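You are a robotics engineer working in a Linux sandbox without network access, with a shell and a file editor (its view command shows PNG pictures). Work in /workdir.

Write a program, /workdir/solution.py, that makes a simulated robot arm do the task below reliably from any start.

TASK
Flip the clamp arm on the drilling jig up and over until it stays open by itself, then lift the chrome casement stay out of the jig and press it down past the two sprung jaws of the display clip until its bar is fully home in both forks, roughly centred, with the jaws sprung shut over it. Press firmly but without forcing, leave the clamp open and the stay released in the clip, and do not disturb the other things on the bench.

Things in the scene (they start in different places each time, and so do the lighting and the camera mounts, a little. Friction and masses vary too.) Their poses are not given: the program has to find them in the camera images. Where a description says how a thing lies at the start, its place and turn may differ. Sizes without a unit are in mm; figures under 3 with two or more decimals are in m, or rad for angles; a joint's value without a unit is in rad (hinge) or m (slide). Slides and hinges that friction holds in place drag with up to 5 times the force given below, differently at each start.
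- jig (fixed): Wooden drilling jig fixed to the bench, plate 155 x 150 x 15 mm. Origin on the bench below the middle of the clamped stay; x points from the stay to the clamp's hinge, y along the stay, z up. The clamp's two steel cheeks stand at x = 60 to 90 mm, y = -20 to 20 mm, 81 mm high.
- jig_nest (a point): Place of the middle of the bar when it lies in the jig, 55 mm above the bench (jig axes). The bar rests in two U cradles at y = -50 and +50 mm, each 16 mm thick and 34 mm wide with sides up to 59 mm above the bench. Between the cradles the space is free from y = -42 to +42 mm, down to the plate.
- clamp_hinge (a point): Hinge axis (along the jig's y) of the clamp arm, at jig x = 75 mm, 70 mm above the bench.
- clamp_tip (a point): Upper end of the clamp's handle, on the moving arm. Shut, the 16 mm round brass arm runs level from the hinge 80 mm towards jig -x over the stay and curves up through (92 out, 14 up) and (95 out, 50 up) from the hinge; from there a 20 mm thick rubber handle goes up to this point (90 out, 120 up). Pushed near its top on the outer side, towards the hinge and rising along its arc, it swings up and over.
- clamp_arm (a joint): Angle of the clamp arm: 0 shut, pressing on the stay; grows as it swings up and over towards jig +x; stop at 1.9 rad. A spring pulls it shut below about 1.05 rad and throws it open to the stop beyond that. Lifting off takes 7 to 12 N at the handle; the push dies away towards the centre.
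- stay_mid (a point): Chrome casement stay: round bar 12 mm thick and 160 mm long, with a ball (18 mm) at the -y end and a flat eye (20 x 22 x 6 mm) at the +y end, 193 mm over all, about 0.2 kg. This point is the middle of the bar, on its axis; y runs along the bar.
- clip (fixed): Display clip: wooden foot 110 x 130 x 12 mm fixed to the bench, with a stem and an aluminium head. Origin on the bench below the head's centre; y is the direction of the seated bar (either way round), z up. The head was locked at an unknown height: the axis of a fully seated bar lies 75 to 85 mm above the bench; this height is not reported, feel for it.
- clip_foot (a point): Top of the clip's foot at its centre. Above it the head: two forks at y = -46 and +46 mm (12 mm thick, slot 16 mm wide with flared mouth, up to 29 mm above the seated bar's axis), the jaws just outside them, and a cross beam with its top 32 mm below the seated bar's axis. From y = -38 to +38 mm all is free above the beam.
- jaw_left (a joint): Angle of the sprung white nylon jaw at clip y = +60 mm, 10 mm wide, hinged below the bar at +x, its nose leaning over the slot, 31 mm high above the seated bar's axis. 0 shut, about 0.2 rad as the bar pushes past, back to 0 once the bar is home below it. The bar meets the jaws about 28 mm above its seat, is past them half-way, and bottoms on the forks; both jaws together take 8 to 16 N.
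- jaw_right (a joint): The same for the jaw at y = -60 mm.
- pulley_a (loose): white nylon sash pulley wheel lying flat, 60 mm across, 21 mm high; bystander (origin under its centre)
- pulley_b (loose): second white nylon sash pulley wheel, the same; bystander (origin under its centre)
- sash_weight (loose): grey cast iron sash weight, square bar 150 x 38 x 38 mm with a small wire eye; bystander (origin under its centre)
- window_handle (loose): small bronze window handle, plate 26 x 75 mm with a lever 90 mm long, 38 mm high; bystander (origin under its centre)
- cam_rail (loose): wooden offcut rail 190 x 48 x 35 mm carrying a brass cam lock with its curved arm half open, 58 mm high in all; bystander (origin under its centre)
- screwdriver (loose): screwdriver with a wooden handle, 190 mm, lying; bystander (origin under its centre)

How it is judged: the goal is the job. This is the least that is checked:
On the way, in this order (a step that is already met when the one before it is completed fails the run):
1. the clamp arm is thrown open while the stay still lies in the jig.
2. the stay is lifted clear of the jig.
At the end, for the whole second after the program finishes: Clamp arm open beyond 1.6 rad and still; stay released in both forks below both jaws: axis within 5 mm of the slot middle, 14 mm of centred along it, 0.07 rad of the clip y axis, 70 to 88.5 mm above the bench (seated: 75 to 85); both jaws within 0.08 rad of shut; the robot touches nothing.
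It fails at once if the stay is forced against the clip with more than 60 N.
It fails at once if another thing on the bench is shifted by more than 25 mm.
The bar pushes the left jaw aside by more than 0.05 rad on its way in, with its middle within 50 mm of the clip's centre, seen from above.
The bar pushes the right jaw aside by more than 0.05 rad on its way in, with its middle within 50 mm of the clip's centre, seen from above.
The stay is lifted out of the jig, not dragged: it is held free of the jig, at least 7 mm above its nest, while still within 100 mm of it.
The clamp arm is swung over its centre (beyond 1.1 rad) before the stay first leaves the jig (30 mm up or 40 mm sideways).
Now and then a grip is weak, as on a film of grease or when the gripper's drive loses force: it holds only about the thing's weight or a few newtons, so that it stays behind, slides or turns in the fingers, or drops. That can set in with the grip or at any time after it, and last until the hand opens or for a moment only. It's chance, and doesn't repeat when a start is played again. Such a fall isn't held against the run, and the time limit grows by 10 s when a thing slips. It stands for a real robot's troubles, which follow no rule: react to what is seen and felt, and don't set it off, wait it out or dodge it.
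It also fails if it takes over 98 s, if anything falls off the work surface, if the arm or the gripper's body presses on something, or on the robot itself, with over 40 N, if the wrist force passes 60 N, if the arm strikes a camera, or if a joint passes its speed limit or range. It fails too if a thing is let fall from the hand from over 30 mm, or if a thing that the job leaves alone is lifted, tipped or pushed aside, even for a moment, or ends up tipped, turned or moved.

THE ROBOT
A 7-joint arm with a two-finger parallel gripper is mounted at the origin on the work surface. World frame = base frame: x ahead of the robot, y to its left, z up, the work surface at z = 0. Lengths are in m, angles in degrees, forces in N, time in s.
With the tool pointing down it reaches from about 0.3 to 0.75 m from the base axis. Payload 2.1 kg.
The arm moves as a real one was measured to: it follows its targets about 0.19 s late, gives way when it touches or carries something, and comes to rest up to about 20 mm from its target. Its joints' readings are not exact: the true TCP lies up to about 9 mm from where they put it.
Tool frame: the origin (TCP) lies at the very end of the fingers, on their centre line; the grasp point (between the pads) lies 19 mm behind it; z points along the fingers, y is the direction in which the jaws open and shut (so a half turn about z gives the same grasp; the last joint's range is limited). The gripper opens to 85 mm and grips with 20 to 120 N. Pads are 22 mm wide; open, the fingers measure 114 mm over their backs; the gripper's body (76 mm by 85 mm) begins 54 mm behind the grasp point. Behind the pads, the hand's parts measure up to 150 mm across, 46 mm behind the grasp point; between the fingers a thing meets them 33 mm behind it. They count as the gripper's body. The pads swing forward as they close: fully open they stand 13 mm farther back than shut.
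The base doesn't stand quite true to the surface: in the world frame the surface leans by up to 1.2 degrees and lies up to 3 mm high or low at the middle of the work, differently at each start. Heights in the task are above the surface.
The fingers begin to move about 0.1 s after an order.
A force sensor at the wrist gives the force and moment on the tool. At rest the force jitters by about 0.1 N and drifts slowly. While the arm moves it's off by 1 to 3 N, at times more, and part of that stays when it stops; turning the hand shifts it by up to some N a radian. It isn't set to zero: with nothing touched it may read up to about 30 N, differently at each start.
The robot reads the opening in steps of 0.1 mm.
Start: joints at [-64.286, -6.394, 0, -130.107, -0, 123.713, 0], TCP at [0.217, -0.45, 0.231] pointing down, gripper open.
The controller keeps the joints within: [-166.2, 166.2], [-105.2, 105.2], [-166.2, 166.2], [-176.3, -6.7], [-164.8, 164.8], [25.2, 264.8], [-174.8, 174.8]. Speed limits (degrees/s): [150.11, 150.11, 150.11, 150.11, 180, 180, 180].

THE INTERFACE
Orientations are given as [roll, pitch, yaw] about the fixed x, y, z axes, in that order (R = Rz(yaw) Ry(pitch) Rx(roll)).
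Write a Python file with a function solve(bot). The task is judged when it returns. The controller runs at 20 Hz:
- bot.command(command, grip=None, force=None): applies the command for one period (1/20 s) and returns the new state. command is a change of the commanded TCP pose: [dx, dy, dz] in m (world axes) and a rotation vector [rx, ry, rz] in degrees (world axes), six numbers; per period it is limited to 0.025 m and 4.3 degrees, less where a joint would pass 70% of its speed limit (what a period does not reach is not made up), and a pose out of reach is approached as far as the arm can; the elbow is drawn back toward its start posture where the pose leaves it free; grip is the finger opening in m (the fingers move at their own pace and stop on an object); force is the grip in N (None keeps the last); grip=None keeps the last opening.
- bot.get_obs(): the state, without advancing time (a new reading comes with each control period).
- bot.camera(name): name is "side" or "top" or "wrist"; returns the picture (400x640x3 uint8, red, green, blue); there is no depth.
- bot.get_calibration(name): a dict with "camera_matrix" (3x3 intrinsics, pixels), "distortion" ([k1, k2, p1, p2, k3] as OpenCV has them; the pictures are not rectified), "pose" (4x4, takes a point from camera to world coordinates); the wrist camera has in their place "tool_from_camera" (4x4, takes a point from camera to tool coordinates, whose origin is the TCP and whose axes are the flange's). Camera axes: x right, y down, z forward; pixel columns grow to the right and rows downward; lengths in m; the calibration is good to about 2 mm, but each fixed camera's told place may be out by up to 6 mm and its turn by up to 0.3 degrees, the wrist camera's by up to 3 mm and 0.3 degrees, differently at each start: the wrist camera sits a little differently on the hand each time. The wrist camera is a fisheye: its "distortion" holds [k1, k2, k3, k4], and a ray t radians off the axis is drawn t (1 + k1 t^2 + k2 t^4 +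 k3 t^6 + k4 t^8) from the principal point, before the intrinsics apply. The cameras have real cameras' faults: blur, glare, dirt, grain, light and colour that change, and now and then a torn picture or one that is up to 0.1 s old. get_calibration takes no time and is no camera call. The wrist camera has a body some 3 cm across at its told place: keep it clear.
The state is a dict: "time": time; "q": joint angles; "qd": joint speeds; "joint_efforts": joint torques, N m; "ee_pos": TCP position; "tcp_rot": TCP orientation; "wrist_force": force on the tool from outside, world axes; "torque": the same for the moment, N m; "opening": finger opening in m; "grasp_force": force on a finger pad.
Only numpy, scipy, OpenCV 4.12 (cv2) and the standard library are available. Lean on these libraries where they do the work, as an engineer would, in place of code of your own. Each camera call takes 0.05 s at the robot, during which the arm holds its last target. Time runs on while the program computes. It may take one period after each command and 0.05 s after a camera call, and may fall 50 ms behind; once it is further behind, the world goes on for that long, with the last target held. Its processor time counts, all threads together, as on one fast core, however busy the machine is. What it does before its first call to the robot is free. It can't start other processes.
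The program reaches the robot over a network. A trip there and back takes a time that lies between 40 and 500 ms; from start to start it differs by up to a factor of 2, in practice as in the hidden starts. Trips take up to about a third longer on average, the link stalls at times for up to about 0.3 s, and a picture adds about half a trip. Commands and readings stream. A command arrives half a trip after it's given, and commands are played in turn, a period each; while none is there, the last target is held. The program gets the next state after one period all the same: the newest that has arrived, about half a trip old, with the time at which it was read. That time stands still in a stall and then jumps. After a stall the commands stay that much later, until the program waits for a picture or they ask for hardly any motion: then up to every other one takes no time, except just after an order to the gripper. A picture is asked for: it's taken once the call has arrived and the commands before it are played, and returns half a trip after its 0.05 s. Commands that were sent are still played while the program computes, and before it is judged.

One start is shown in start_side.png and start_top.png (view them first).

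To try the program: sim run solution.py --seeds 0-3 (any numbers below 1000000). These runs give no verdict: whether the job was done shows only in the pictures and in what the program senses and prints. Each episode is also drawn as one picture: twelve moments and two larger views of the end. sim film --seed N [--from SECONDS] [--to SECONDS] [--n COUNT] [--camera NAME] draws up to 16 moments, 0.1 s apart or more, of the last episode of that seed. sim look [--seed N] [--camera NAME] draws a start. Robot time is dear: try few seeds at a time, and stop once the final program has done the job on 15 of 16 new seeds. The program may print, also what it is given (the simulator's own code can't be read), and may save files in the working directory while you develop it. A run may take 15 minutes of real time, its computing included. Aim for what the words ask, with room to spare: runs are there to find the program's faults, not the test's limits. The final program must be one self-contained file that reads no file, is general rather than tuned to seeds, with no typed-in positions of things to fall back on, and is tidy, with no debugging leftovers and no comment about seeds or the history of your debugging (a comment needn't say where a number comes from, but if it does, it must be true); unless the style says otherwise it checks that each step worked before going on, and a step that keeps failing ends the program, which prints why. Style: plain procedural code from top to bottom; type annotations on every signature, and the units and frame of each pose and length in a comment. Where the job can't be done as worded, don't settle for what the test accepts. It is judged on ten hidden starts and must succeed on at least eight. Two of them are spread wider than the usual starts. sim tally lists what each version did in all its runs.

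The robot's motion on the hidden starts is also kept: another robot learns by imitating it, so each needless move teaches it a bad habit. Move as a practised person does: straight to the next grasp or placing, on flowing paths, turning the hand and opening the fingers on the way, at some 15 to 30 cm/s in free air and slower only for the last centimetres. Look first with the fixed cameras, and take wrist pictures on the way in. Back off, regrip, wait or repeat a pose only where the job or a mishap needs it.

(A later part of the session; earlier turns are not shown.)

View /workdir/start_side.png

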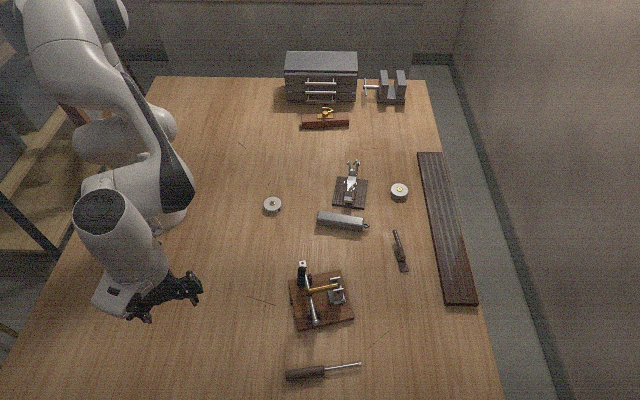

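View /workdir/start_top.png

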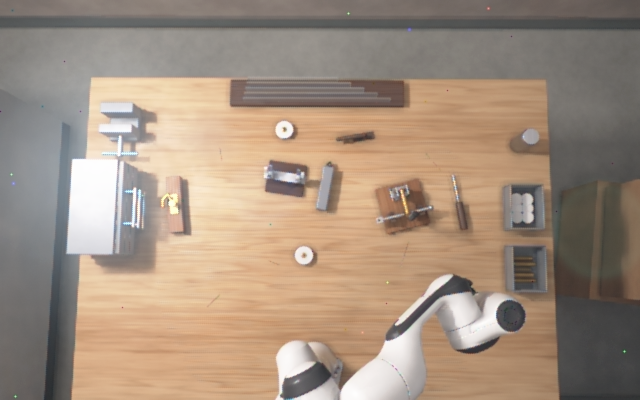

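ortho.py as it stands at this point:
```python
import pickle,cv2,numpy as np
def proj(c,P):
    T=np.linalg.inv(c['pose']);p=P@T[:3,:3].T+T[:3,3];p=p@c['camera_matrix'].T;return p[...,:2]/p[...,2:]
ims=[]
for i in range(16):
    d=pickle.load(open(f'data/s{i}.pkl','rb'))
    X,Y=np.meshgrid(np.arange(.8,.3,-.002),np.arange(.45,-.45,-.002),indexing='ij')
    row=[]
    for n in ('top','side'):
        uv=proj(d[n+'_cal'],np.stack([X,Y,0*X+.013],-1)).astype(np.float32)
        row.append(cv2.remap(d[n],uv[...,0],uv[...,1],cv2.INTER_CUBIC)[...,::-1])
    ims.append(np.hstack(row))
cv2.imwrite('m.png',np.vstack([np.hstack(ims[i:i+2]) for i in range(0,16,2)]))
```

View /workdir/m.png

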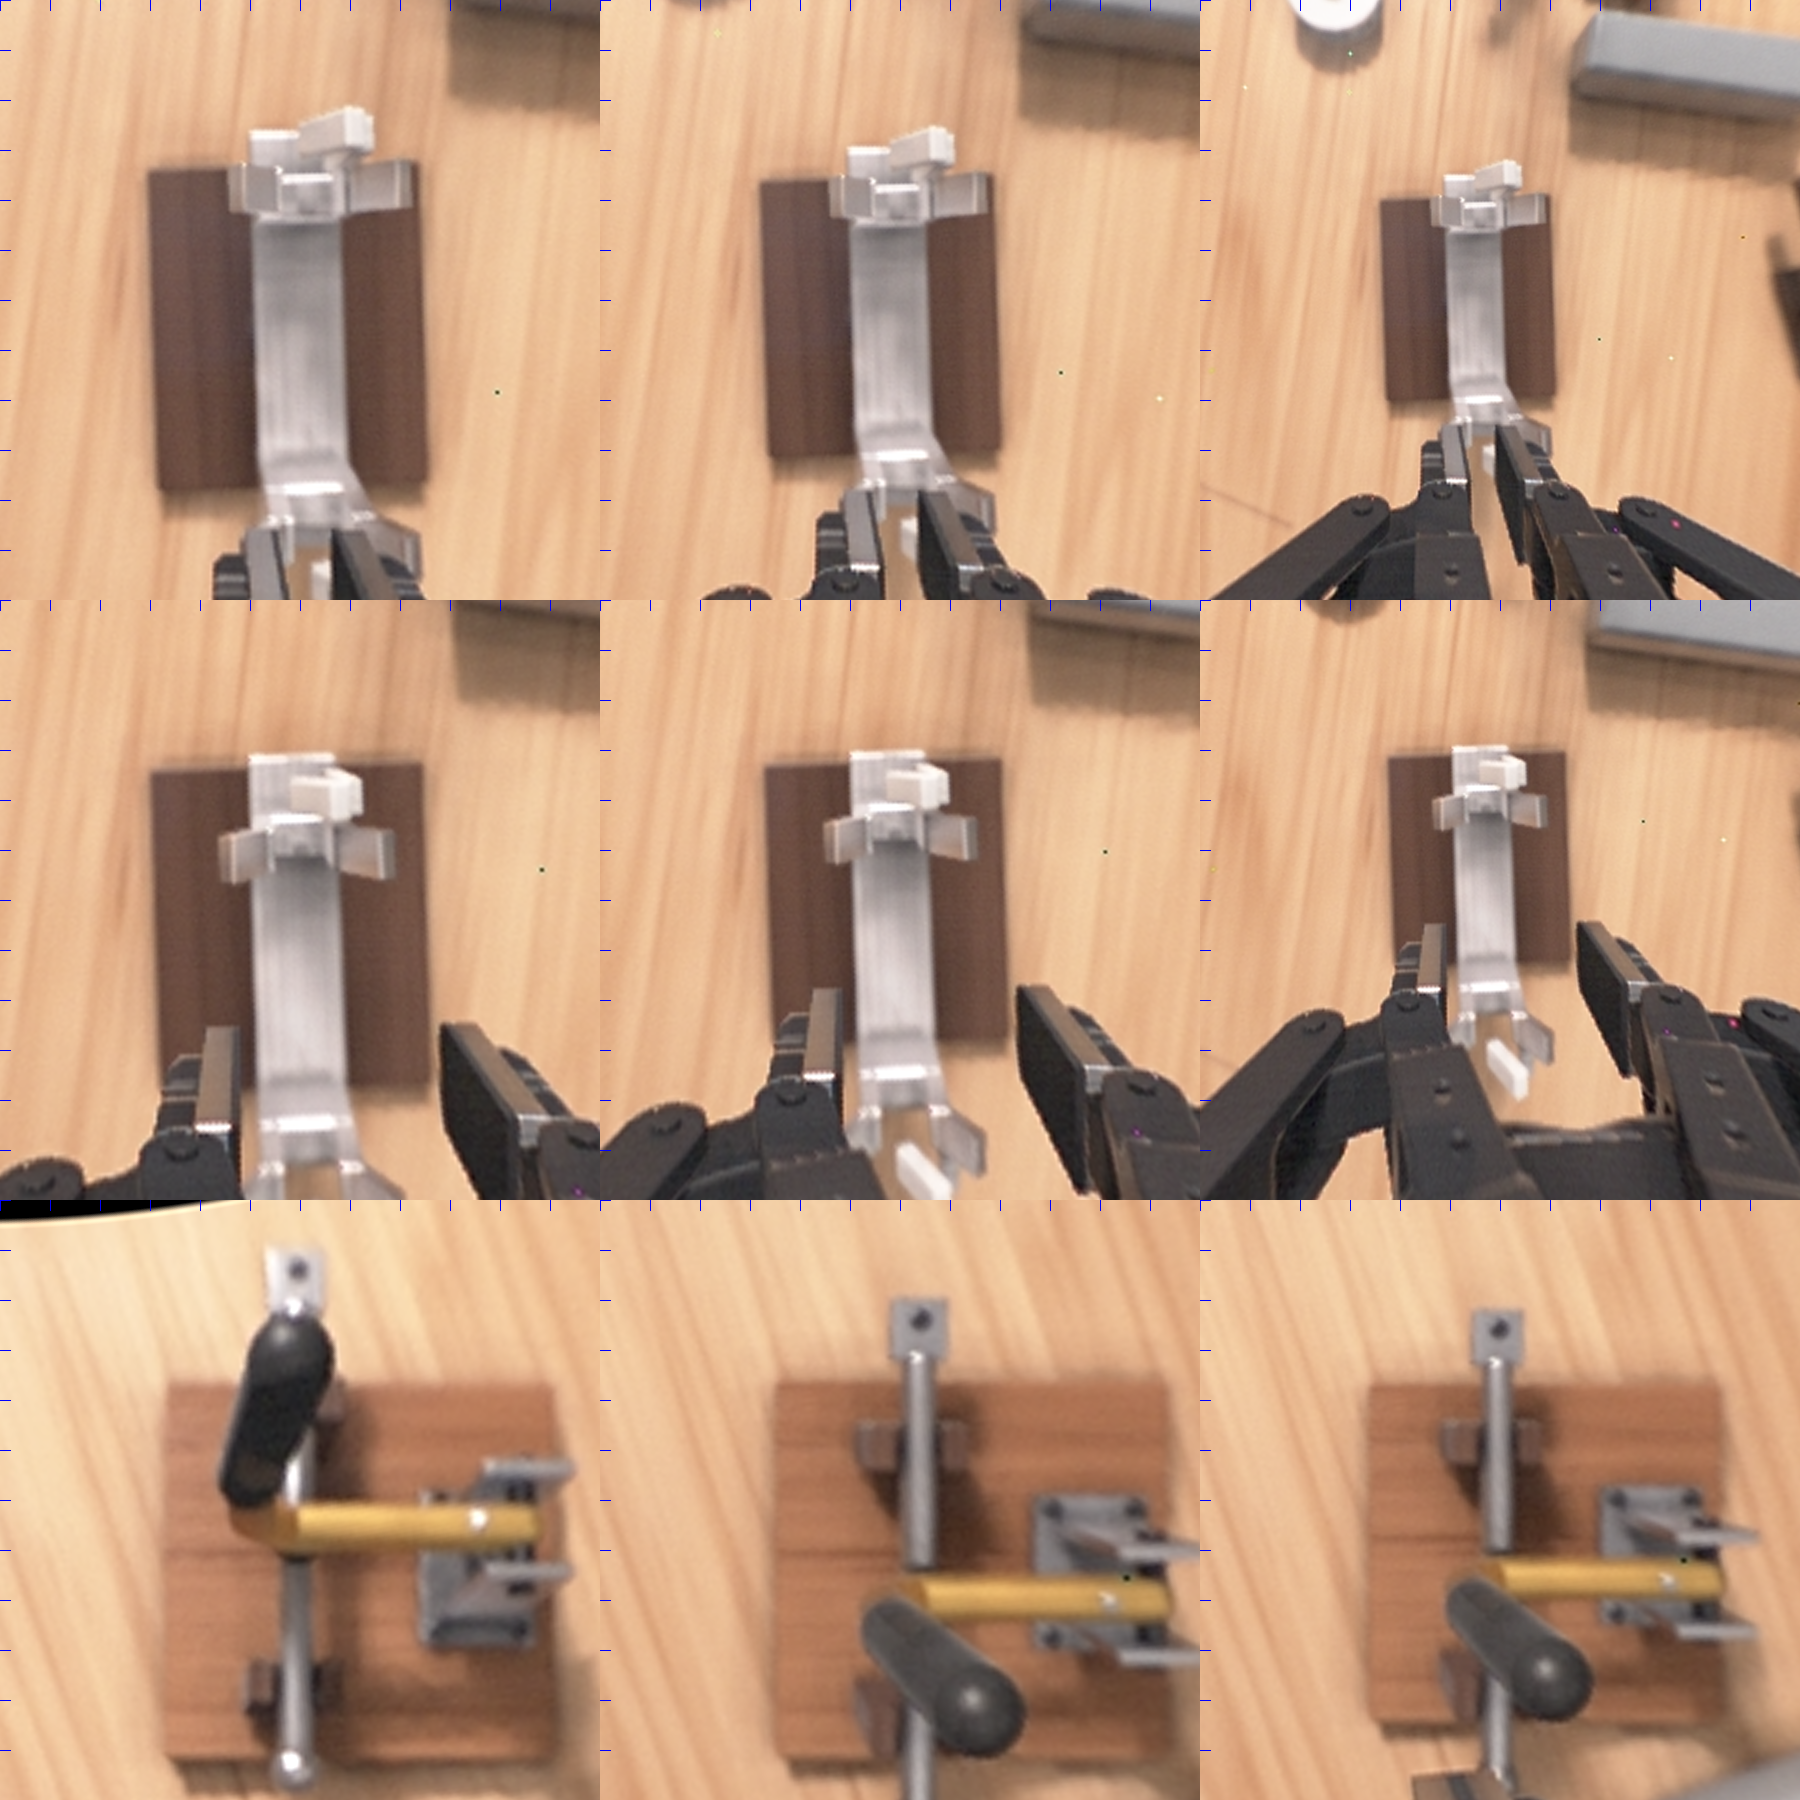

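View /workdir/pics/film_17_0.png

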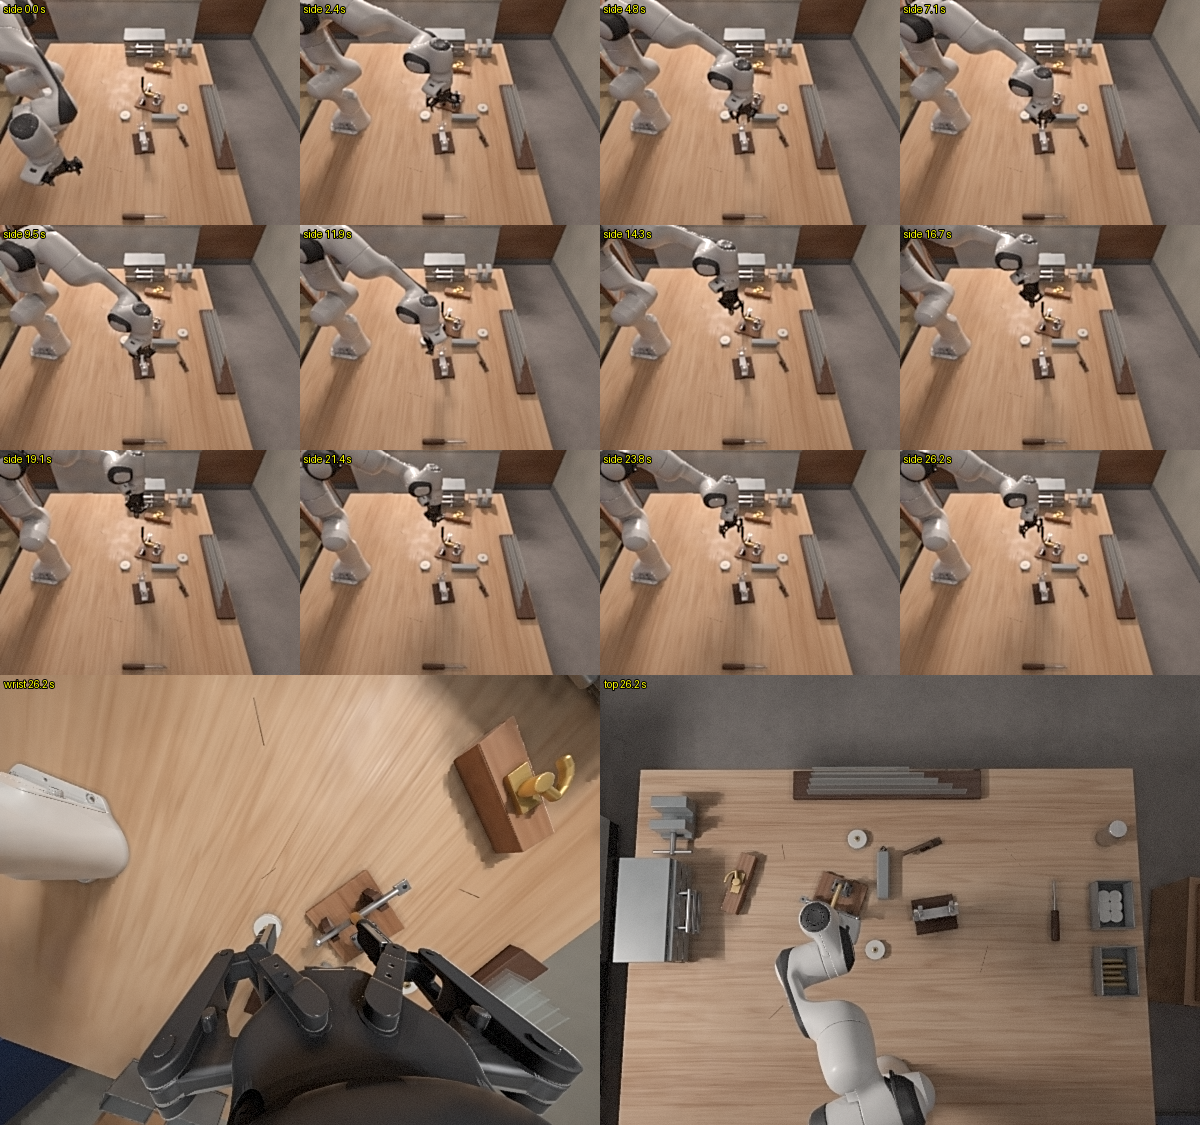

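```bash
cd /workdir; cat > vis.py <<'E'
from dataclasses import dataclass
import cv2
import numpy as np
from scipy import fft
from scipy.optimize import differential_evolution
from scipy.spatial.transform import Rotation
cv2.setNumThreads(1)
Array=np.ndarray
MM=1e-3

def rim(x0,x1,y0,y1,z):
    return [[x0,y0,z,x1,y0,z,0],[x1,y0,z,x1,y1,z,0],[x1,y1,z,x0,y1,z,0],[x0,y1,z,x0,y0,z,0]]
JIG_FIXED=MM*np.array(rim(-50,105,-75,75,15))
JIG_SHUT=np.vstack([JIG_FIXED,MM*np.array([[0,-72,55,0,-12,55,6],[0,12,55,0,80,55,6],[75,0,70,0,0,70,8],[-20,0,120,-15,0,190,10]]+rim(-10,10,80,102,58))])
CLIP=MM*np.array([[-55,-65,12,-55,65,12,0],[55,-65,12,55,65,12,0]]+[[s*22,y,12,s*55,y,12,0] for s in(-1,1) for y in (-65,65)]+[[x,-38,48,x,38,48,0] for x in(-15,15)])

@dataclass
class View:
    image: Array
    valid: Array
    lens: Array
    pose: Array

def pose_of(p,rv):
    T=np.eye(4);T[:3,:3]=Rotation.from_rotvec(rv).as_matrix();T[:3,3]=p;return T
def tcp(o):
    return pose_of(o['ee_pos'],Rotation.from_euler('xyz',o['tcp_rot'],degrees=True).as_rotvec())
def fixed_view(im,c):
    im=cv2.undistort(im,c['camera_matrix'],c['distortion'])
    return View(im,np.ones(im.shape[:2],np.uint8),c['camera_matrix'],c['pose'])
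def wrist_view(im,c,o):
    K=np.array([[250,0,360],[0,250,270],[0,0,1.]])
    mp=cv2.fisheye.initUndistortRectifyMap(c['camera_matrix'],c['distortion'],np.eye(3),K,(720,440),cv2.CV_16SC2)
    valid=cv2.remap(np.ones(im.shape[:2],np.uint8),*mp,cv2.INTER_NEAREST)
    v=View(cv2.remap(im,*mp,cv2.INTER_LINEAR),valid,K,c['tool_from_camera'])
    w=o['opening']/2+.016
    hand=np.array([[-.012,-w,.003],[-.012,w,.003],[-.02,.08,-.055],[-.02,.08,-.1],[-.02,-.08,-.1],[-.02,-.08,-.055]])
    cv2.fillPoly(valid,[project(v,hand).astype(np.int32)],0)
    v.pose=tcp(o)@v.pose
    return v
def project(v,P):
    M=v.lens@np.linalg.inv(v.pose)[:3]
    p=P@M[:,:3].T+M[:,3]
    return (p[...,:2]/np.maximum(p[...,2:],1e-3)).astype(np.float32)
def edge_field(im,valid,sig=0.8):
    g=cv2.GaussianBlur(np.log(im.astype(np.float32)+20),(0,0),sig)
    gx=cv2.Sobel(g,-1,1,0,scale=1/8);gy=cv2.Sobel(g,-1,0,1,scale=1/8)
    s=np.ones((1,3),np.float32)
    xx,yy,xy=[cv2.transform(a,s) for a in(gx*gx,gy*gy,gx*gy)]
    ok=cv2.erode(valid,np.ones((7,7),np.uint8))
    mag=np.sqrt(xx+yy)*ok+1e-6
    w=ok/(mag*(0.5*mag+cv2.blur(mag,(21,21))+.01))
    return np.dstack([(xx-yy)*w,2*xy*w])
def samples(model,eye,step):
    P=[];D=[]
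    for r in model:
        a,b=r[:3],r[3:6];L=np.linalg.norm(b-a);n=max(2,round(L/step));d=(b-a)/L
        p=a+np.outer((np.arange(n)+.5)/n,b-a)
        side=np.cross(d,eye-a);side*=r[6]/np.linalg.norm(side)
        for s in((-1,1) if r[6] else (0,)):
            P.append(p+s*side);D.append(np.tile(d,(n,1)))
    return np.vstack(P),np.vstack(D)
def normal2(t):
    a=2*np.arctan2(t[:,1],t[:,0]);return -np.c_[np.cos(a),np.sin(a)].astype(np.float32)

def search(views,model,box,cell,yaws,top=3):
    xs=np.arange(box[0],box[1],cell);ys=np.arange(box[2],box[3],cell)
    flat=model[model[:,2]==model[:,5]]
    P,D=samples(flat,np.array([0,0,10.]),1.5*cell)
    pad=int(np.linalg.norm(P[:,:2],axis=1).max()/cell)+2
    X,Y=np.meshgrid(box[0]+cell*np.arange(-pad,len(xs)+pad),box[2]+cell*np.arange(-pad,len(ys)+pad))
    lv=np.round(P[:,2],2);F={}
    for z in np.unique(lv):
        f=0
        for v in views:
            uv=project(v,np.dstack([X,Y,np.full_like(X,P[lv==z,2].mean())]))
            f=f+edge_field(cv2.remap(v.image,uv,None,cv2.INTER_LINEAR),cv2.remap(v.valid,uv,None,cv2.INTER_NEAREST),.6)
        f=cv2.GaussianBlur(f,(0,0),.7)/len(views);F[z]=(f[...,0].copy(),f[...,1].copy())
    S=np.zeros((len(yaws),len(ys),len(xs)),np.float32)
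    for s,a in zip(S,yaws):
        Rm=Rotation.from_euler('z',a)
        for (i,j),n,z in zip(np.round(Rm.apply(P)[:,:2]/cell).astype(int)+pad,normal2(Rm.apply(D)),lv):
            for c in(0,1): s+=n[c]*F[z][c][j:j+len(ys),i:i+len(xs)]
    best=S.max(0)/len(P);arg=S.argmax(0);out=[]
    for _ in range(top):
        j,i=np.unravel_index(best.argmax(),best.shape)
        out.append((float(best[j,i]),pose_of([xs[i],ys[j],0],[0,0,yaws[arg[j,i]]])))
        cv2.circle(best,(int(i),int(j)),int(.03/cell),-1,-1)
    return out

def fit(views,model,guess,reach,blurs=(2.5,0.6)):
    fields=[edge_field(v.image,v.valid) for v in views]
    reach=np.array(reach,float)
    c=np.zeros(6);span=np.ones(6)
    pr=[]
    for v in views:
        P,D=samples(model,(np.linalg.inv(guess)@v.pose)[:3,3],.006)
        lv=View(v.image,v.valid,v.lens,np.linalg.inv(guess)@v.pose)
        pr.append((lv,P,normal2(project(lv,P+.005*D)-project(lv,P))))
    for b in blurs:
        fs=[cv2.GaussianBlur(f,(0,0),b) for f in fields]
        def cost(u):
            d=u.T.reshape(-1,6)*reach;Rm=Rotation.from_rotvec(d[:,3:]).as_matrix();tot=0
            for (lv,P,n),f in zip(pr,fs):
                uv=project(lv,P@Rm.transpose(0,2,1)+d[:,None,:3])
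                tot=tot+cv2.remap(f,uv,None,cv2.INTER_LINEAR).reshape(len(d),-1)@n.ravel()/len(n)
            return -tot/len(views)+.01*(u.T.reshape(-1,6)**2).sum(1)
        r=differential_evolution(cost,np.c_[c-span,c+span],popsize=12,maxiter=25,tol=0,vectorized=True,updating='deferred',polish=False,x0=c,seed=0)
        c=r.x;span=span*.4
    d=c*reach
    return -r.fun,guess@pose_of(d[:3],d[3:])
def draw(v,model,T,im,col=(0,255,0),k=1):
    P,D=samples(model,(np.linalg.inv(T)@v.pose)[:3,3],.006)
    for u in project(v,P@T[:3,:3].T+T[:3,3]): cv2.circle(im,tuple(np.round((u+.5)*k-.5).astype(int).tolist()),1,col,-1)
def desc(T): return np.r_[T[:3,3]*1e3,Rotation.from_matrix(T[:3,:3]).as_euler('xyz',degrees=True)].round(1)
E
cat > t1.py <<'E'
from vis import *
import pickle,time
np.set_printoptions(suppress=True,linewidth=200)
ims=[]
for i in range(16):
    d=pickle.load(open(f'data/s{i}.pkl','rb'));V=[fixed_view(d[n],d[n+'_cal']) for n in('top','side')]
    row=[]
    for M in(JIG_SHUT,CLIP):
        t=time.process_time()
        c=search(V,M,(.3,.76,-.45,.45),.004,np.radians(np.arange(-90,90,6)));t1=time.process_time()
        s,T=fit(V,M,c[0][1],[.008,.008,.008,0,0,.08],(1,.5))
        print(i,[round(x[0],2) for x in c],desc(c[0][1]),round(s,2),desc(T),round(t1-t,2),round(time.process_time()-t1,2))
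        for v in V:
            im=cv2.resize(v.image[...,::-1],None,fx=2.5,fy=2.5);draw(v,M,T,im,k=2.5);u=project(v,T[:3,3]+[.02,0,.04])*2.5
            row.append(cv2.getRectSubPix(im,(220,220),tuple(u.tolist())))
    ims.append(np.hstack(row))
cv2.imwrite('m.png',np.vstack([np.hstack(ims[i:i+2]) for i in range(0,16,2)]))
E
OMP_NUM_THREADS=1 python3 t1.py
```

View /workdir/m.png

```text
0 [0.34, 0.24, 0.23] [516. 170.   0.   0.   0. -24.] 0.38 [510.5 163.8   6.1   0.    0.  -19.9] 0.19 0.16
0 [0.71, 0.48, 0.45] [ 500. -150.    0.    0.    0.   12.] 0.81 [ 497.4 -147.3    2.     0.     0.     9.4] 0.12 0.12
1 [0.43, 0.26, 0.2] [ 464. -138.    0.    0.    0.   18.] 0.49 [ 461.9 -127.8  -11.1    0.     0.    17.8] 0.17 0.11
1 [0.56, 0.44, 0.37] [536. 314.   0.   0.   0.  -6.] 0.72 [537.3 315.4 -11.2   0.    0.   -4.9] 0.08 0.08
2 [0.37, 0.22, 0.22] [568. 158.   0.   0.   0. -18.] 0.45 [566.7 156.    5.5   0.    0.  -16.4] 0.16 0.11
2 [0.81, 0.52, 0.46] [ 484. -286.    0.    0.    0.  -18.] 0.91 [ 483.3 -287.8   -1.8    0.     0.   -17.1] 0.09 0.07
3 [0.5, 0.24, 0.23] [ 576. -242.    0.    0.    0.    6.] 0.57 [ 576.  -238.8    5.2    0.     0.     4. ] 0.18 0.11
3 [0.78, 0.52, 0.43] [588.  86.   0.   0.   0. -12.] 0.89 [589.9  87.2  -2.3   0.    0.  -13.2] 0.09 0.09
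4 [0.35, 0.23, 0.22] [540. 134.   0.   0.   0. -18.] 0.43 [538.2 130.8   3.6   0.    0.  -17.4] 0.21 0.12
4 [0.74, 0.48, 0.43] [ 652. -130.    0.    0.    0.  -12.] 0.84 [ 651.3 -130.8   -3.3    0.     0.   -13.1] 0.09 0.08
5 [0.45, 0.28, 0.26] [ 452. -150.    0.    0.    0.   -6.] 0.55 [ 450.4 -148.8   -0.9    0.     0.    -8. ] 0.19 0.11
5 [0.85, 0.53, 0.47] [564. 174.   0.   0.   0. -18.] 0.93 [562.6 169.5   5.4   0.    0.  -18.3] 0.09 0.07
6 [0.36, 0.19, 0.19] [476. 258.   0.   0.   0.  -6.] 0.41 [477.1 260.1  -5.    0.    0.   -4.5] 0.16 0.11
6 [0.66, 0.48, 0.37] [ 464. -154.    0.    0.    0.   -6.] 0.76 [ 462.5 -157.2    5.1    0.     0.    -6.8] 0.08 0.08
7 [0.45, 0.26, 0.23] [ 552. -126.    0.    0.    0.  -12.] 0.5 [ 548.6 -127.1    9.3    0.     0.   -10.4] 0.17 0.13
7 [0.77, 0.49, 0.47] [556. 238.   0.   0.   0.  12.] 0.84 [553.8 238.4   2.2   0.    0.   12. ] 0.08 0.09
8 [0.37, 0.21, 0.21] [432. 206.   0.   0.   0.  12.] 0.43 [428.8 214.8  -2.6   0.    0.   10.9] 0.16 0.11
8 [0.78, 0.58, 0.44] [ 628. -270.    0.    0.    0.   -6.] 0.92 [ 626.7 -270.9   -5.4    0.     0.    -5.3] 0.08 0.07
9 [0.33, 0.19, 0.18] [452. -74.   0.   0.   0.  12.] 0.4 [453.  -72.8   3.    0.    0.   12.2] 0.16 0.11
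9 [0.46, 0.34, 0.33] [524. 114.   0.   0.   0.  18.] 0.47 [523.1 116.3  -2.2   0.    0.   17.3] 0.09 0.07
10 [0.34, 0.26, 0.25] [568. 174.   0.   0.   0. -12.] 0.44 [565.6 172.8  11.2   0.    0.  -14.3] 0.16 0.11
10 [0.78, 0.5, 0.46] [ 504. -202.    0.    0.    0.   12.] 0.91 [ 504.5 -205.1    6.1    0.     0.    13.4] 0.09 0.07
11 [0.26, 0.21, 0.19] [596. 246.   0.   0.   0. -18.] 0.28 [595.1 244.4  -1.5   0.    0.  -17.6] 0.16 0.1
11 [0.6, 0.34, 0.33] [ 384. -262.    0.    0.    0.  -12.] 0.71 [ 384.  -258.2  -11.     0.     0.   -13.7] 0.08 0.07
12 [0.38, 0.25, 0.19] [ 584. -126.    0.    0.    0.  -12.] 0.44 [ 583.4 -127.4    2.     0.     0.   -11.6] 0.15 0.11
12 [0.59, 0.38, 0.33] [532. 294.   0.   0.   0. -12.] 0.64 [532.1 294.9   5.    0.    0.  -14.6] 0.09 0.07
13 [0.35, 0.23, 0.2] [ 560. -162.    0.    0.    0.  -12.] 0.37 [ 553.6 -161.2   -0.1    0.     0.   -10.3] 0.15 0.11
13 [0.58, 0.33, 0.31] [512. 246.   0.   0.   0. -18.] 0.7 [513.1 241.9  10.7   0.    0.  -19.8] 0.09 0.08
14 [0.33, 0.24, 0.23] [ 628. -170.    0.    0.    0.   12.] 0.42 [ 625.3 -163.3   -5.8    0.     0.    14.9] 0.15 0.11
14 [0.6, 0.42, 0.4] [596. 242.   0.   0.   0.   6.] 0.69 [598.  244.2  -6.3   0.    0.    8. ] 0.08 0.07
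15 [0.4, 0.25, 0.22] [456. 270.   0.   0.   0. -18.] 0.47 [453.  270.3  -2.6   0.    0.  -18. ] 0.15 0.11
15 [0.74, 0.46, 0.45] [ 424. -174.    0.    0.    0.   -6.] 0.88 [ 425.6 -170.5   -6.1    0.     0.    -6.2] 0.08 0.07
```

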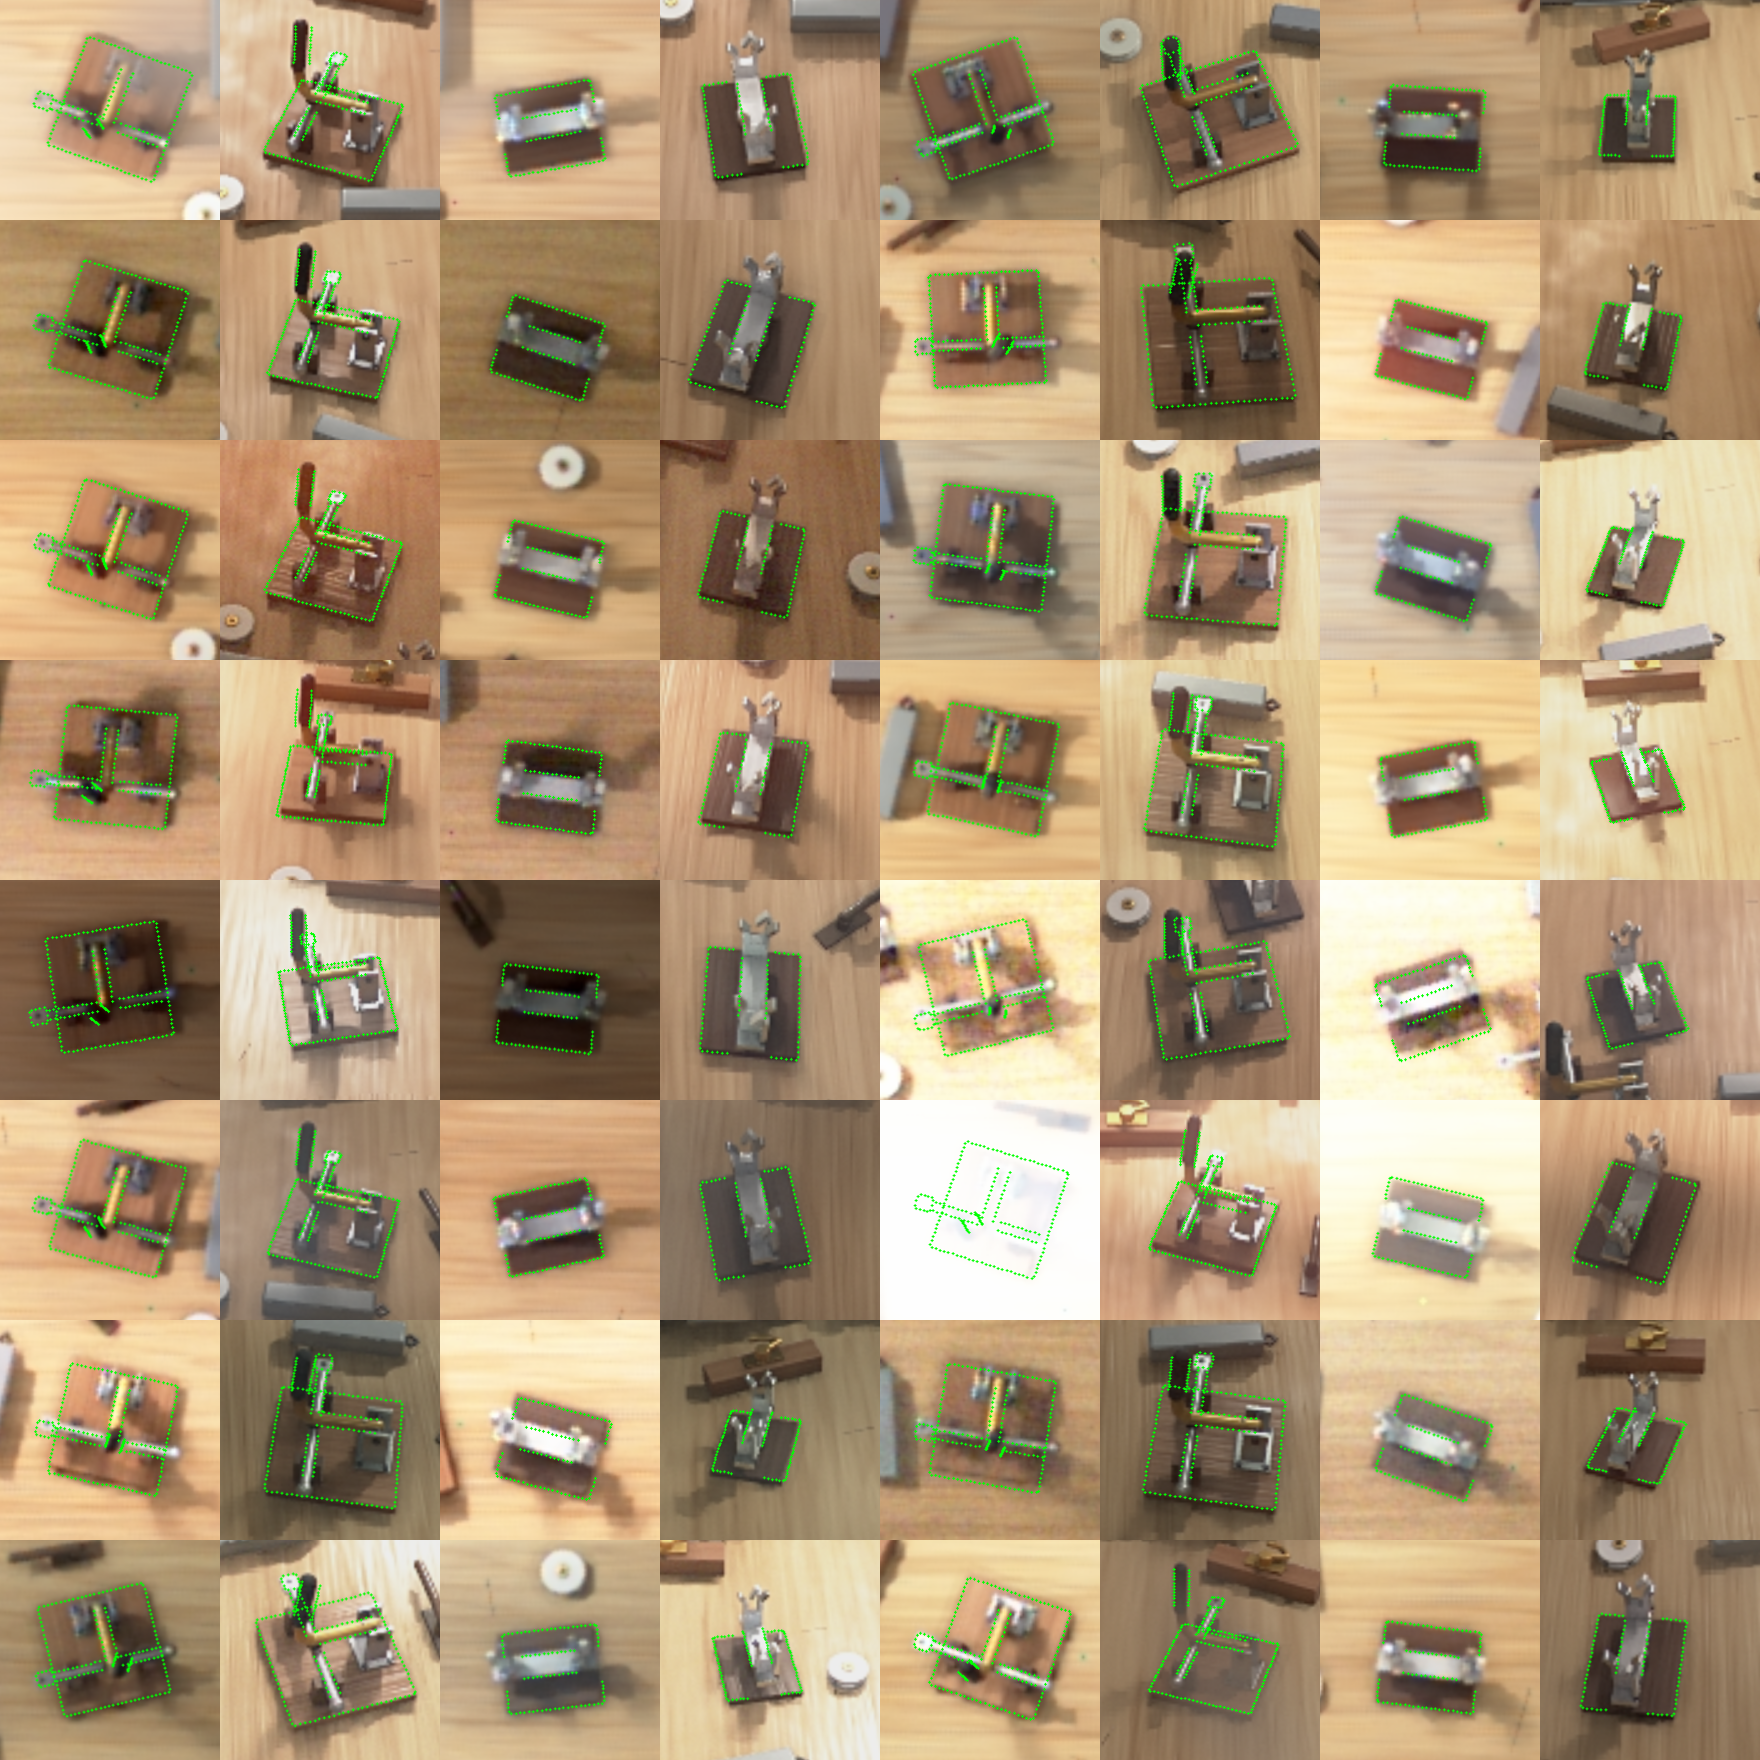

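```bash
cd /workdir; cat > t2.py <<'E'
from vis import *
import pickle,time
np.set_printoptions(suppress=True,linewidth=200)
d=pickle.load(open('data/ex1.pkl','rb'));rng=np.random.default_rng(0);ims=[]
for i,M,g in[(0,CLIP,[.5,-.15,12]),(1,CLIP,[.5,-.15,12]),(2,CLIP,[.5,-.15,12]),(4,JIG_SHUT,[.516,.17,-22]),(5,JIG_SHUT,[.516,.17,-22]),(6,JIG_SHUT,[.516,.17,-22])]:
    t=time.process_time();v=wrist_view(d['pics'][i][0],d['cal'],d['pics'][i][1]);print('view',time.process_time()-t)
    for k in range(6):
        G=pose_of([g[0]+rng.uniform(-.01,.01),g[1]+rng.uniform(-.01,.01),0],[0,0,np.radians(g[2]+rng.uniform(-3,3))])
        t=time.process_time();s,T=fit([v],M,G,[.025,.025,.015,.02,.02,.13],(3,1.5,.6));print(i,round(s,2),desc(T),round(time.process_time()-t,2))
    im=v.image[...,::-1]//(2-v.valid[...,None]);im=cv2.resize(im,None,fx=2,fy=2);draw(v,M,T,im,k=2);ims.append(im[100:800,420:1020])
cv2.imwrite('m.png',np.vstack([np.hstack(ims[:3]),np.hstack(ims[3:])]))
E
OMP_NUM_THREADS=1 python3 t2.py
```

View /workdir/m.png

```text
view 0.012050160999999948
0 1.05 [ 497.2 -160.3   -3.4    0.3    0.1    9.4] 0.09
0 1.02 [ 497.2 -160.4   -3.5    0.4   -0.     9.6] 0.08
0 1.04 [ 497.2 -160.4   -3.5    0.4   -0.1    9.6] 0.09
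0 1.04 [ 497.2 -160.3   -3.4    0.3    0.1    9.5] 0.08
0 1.04 [ 497.1 -160.4   -3.5    0.4    0.1    9.6] 0.09
0 1.04 [ 497.2 -160.2   -3.3    0.4    0.     9.5] 0.09
view 0.01288155599999996
1 0.69 [ 498.3 -158.2   -1.7    0.2    0.3    9.7] 0.09
1 0.68 [ 498.3 -158.3   -1.7    0.2    0.3    9.8] 0.08
1 0.68 [ 498.3 -158.2   -1.8    0.3    0.3    9.8] 0.1
1 0.68 [ 498.3 -158.2   -1.8    0.1    0.3    9.8] 0.09
1 0.69 [ 498.2 -158.2   -1.8    0.3    0.3    9.7] 0.09
1 0.69 [ 498.3 -158.3   -1.8    0.1    0.3    9.8] 0.08
view 0.009410501999999932
2 1.02 [ 497.1 -157.2   -2.5    0.2    0.4   10. ] 0.09
2 1.04 [ 497.  -157.3   -2.6    0.1    0.5    9.9] 0.11
2 1.04 [ 497.  -157.2   -2.4    0.2    0.5    9.9] 0.11
2 1.04 [ 497.  -157.3   -2.5    0.1    0.5    9.9] 0.09
2 1.03 [ 497.  -157.2   -2.4    0.1    0.5    9.9] 0.11
2 1.04 [ 497.  -157.2   -2.4    0.2    0.5    9.9] 0.12
view 0.010332773000000017
4 0.54 [511.5 154.7   3.   -0.4  -0.7 -19.8] 0.14
4 0.53 [511.6 154.6   2.9  -0.4  -0.7 -19.9] 0.13
4 0.54 [511.7 154.6   3.   -0.5  -0.6 -19.9] 0.15
4 0.55 [511.6 154.8   2.7  -0.4  -0.6 -19.8] 0.15
4 0.54 [511.6 154.6   2.8  -0.5  -0.6 -19.8] 0.13
4 0.54 [511.7 154.7   2.7  -0.5  -0.6 -19.8] 0.16
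view 0.011358481999999892
5 0.49 [515.4 155.    5.5   0.3  -0.8 -18.8] 0.13
5 0.5 [515.6 154.8   4.8   0.4  -0.8 -18.7] 0.14
5 0.5 [515.3 154.9   4.9   0.3  -0.8 -18.8] 0.15
5 0.5 [515.5 155.1   5.4   0.4  -0.7 -18.6] 0.15
5 0.5 [515.4 154.9   5.6   0.3  -0.7 -18.6] 0.15
5 0.5 [515.5 154.8   5.    0.3  -0.7 -18.6] 0.12
view 0.009189617999999733
6 0.36 [513.6 157.9   5.8   0.   -0.6 -19.4] 0.1
6 0.37 [513.6 157.9   5.6   0.1  -0.5 -19.2] 0.1
6 0.37 [513.6 157.8   5.7  -0.   -0.6 -19.3] 0.1
6 0.37 [513.6 157.7   5.1  -0.   -0.7 -19.5] 0.1
6 0.36 [513.6 157.8   5.7  -0.1  -0.7 -19.4] 0.1
6 0.37 [513.7 157.8   5.2   0.   -0.6 -19.2] 0.1
```

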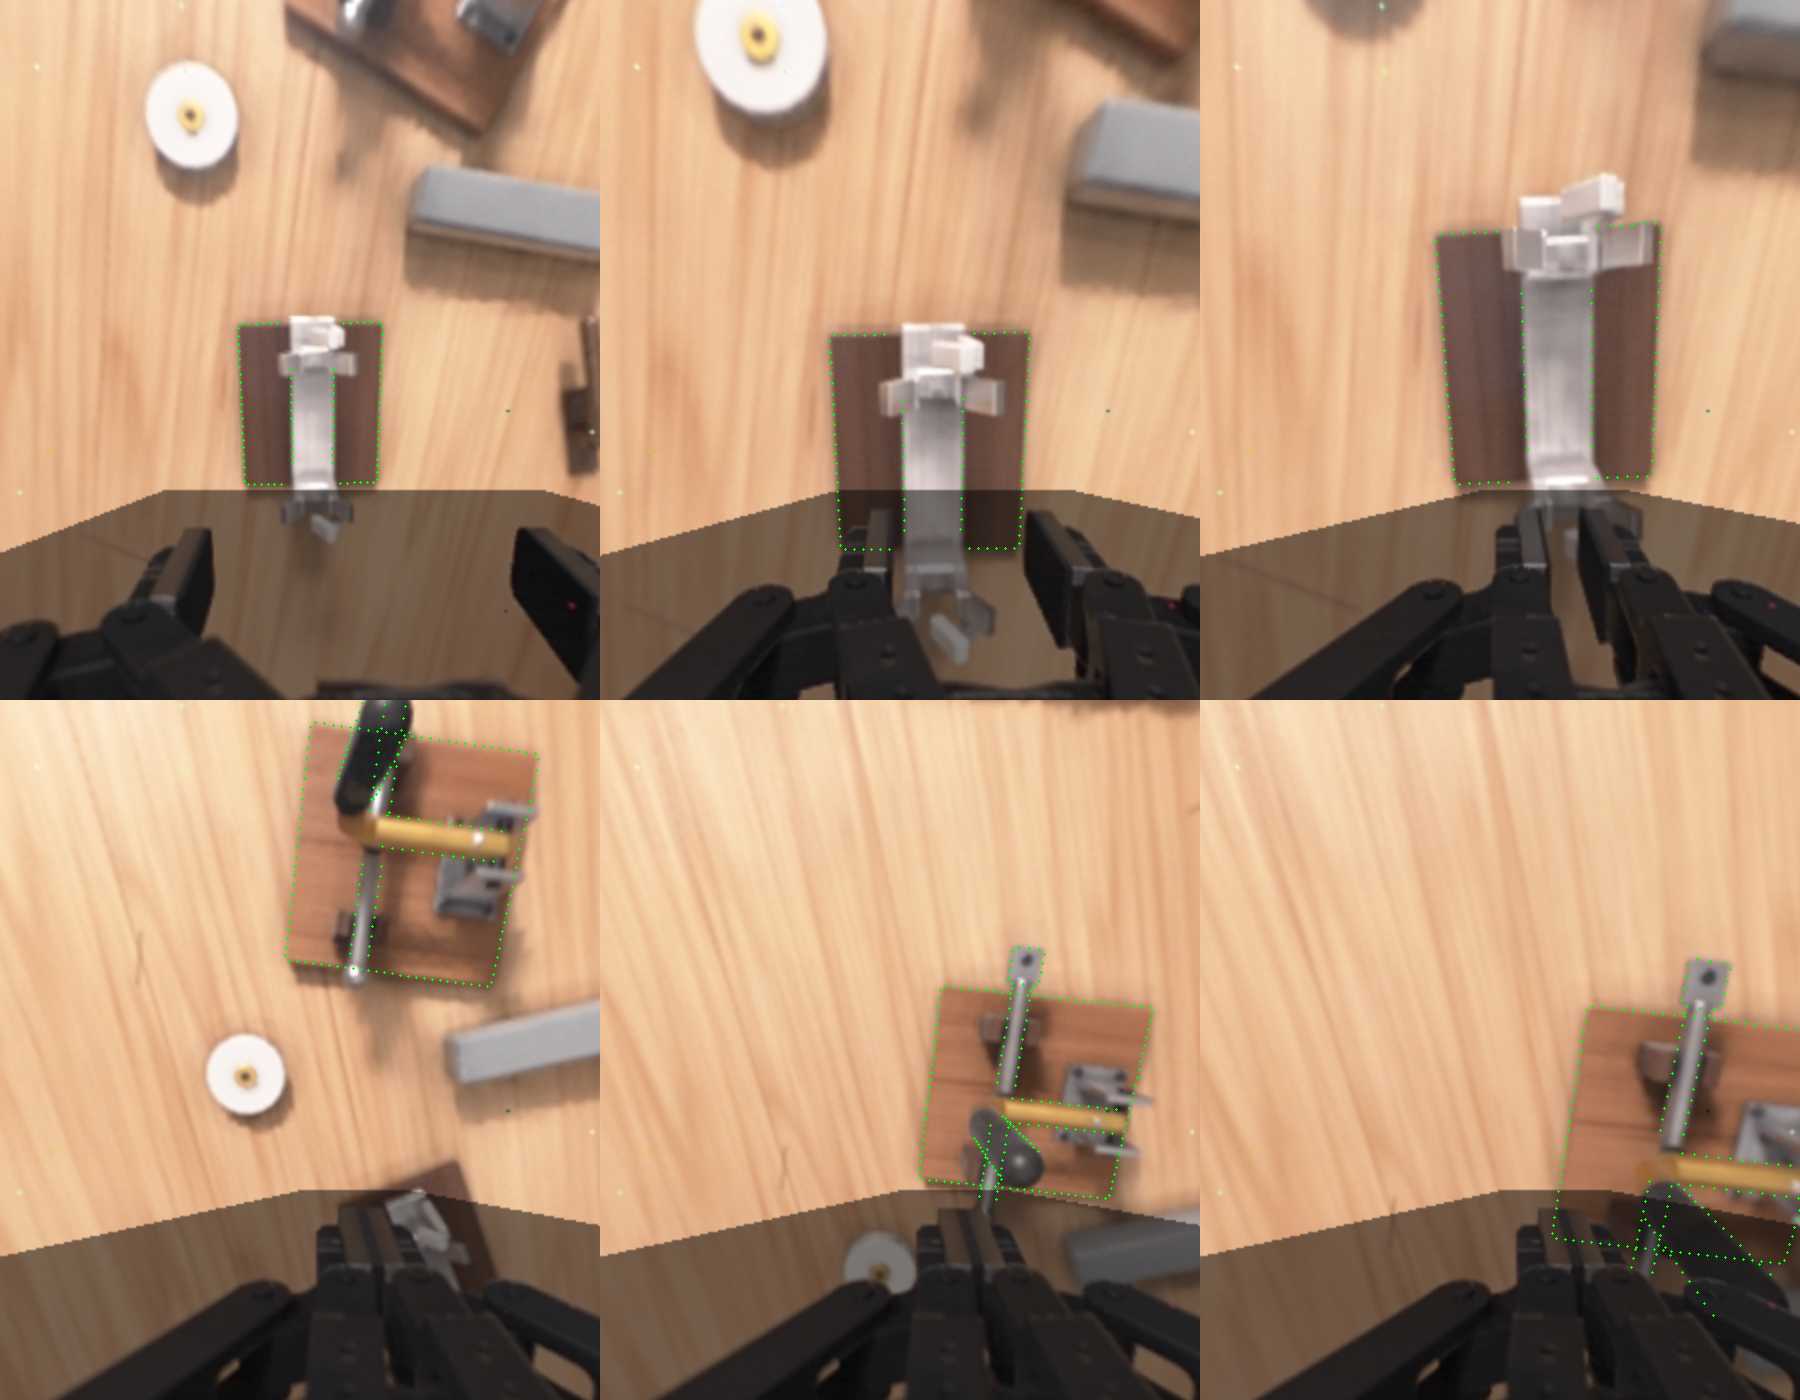

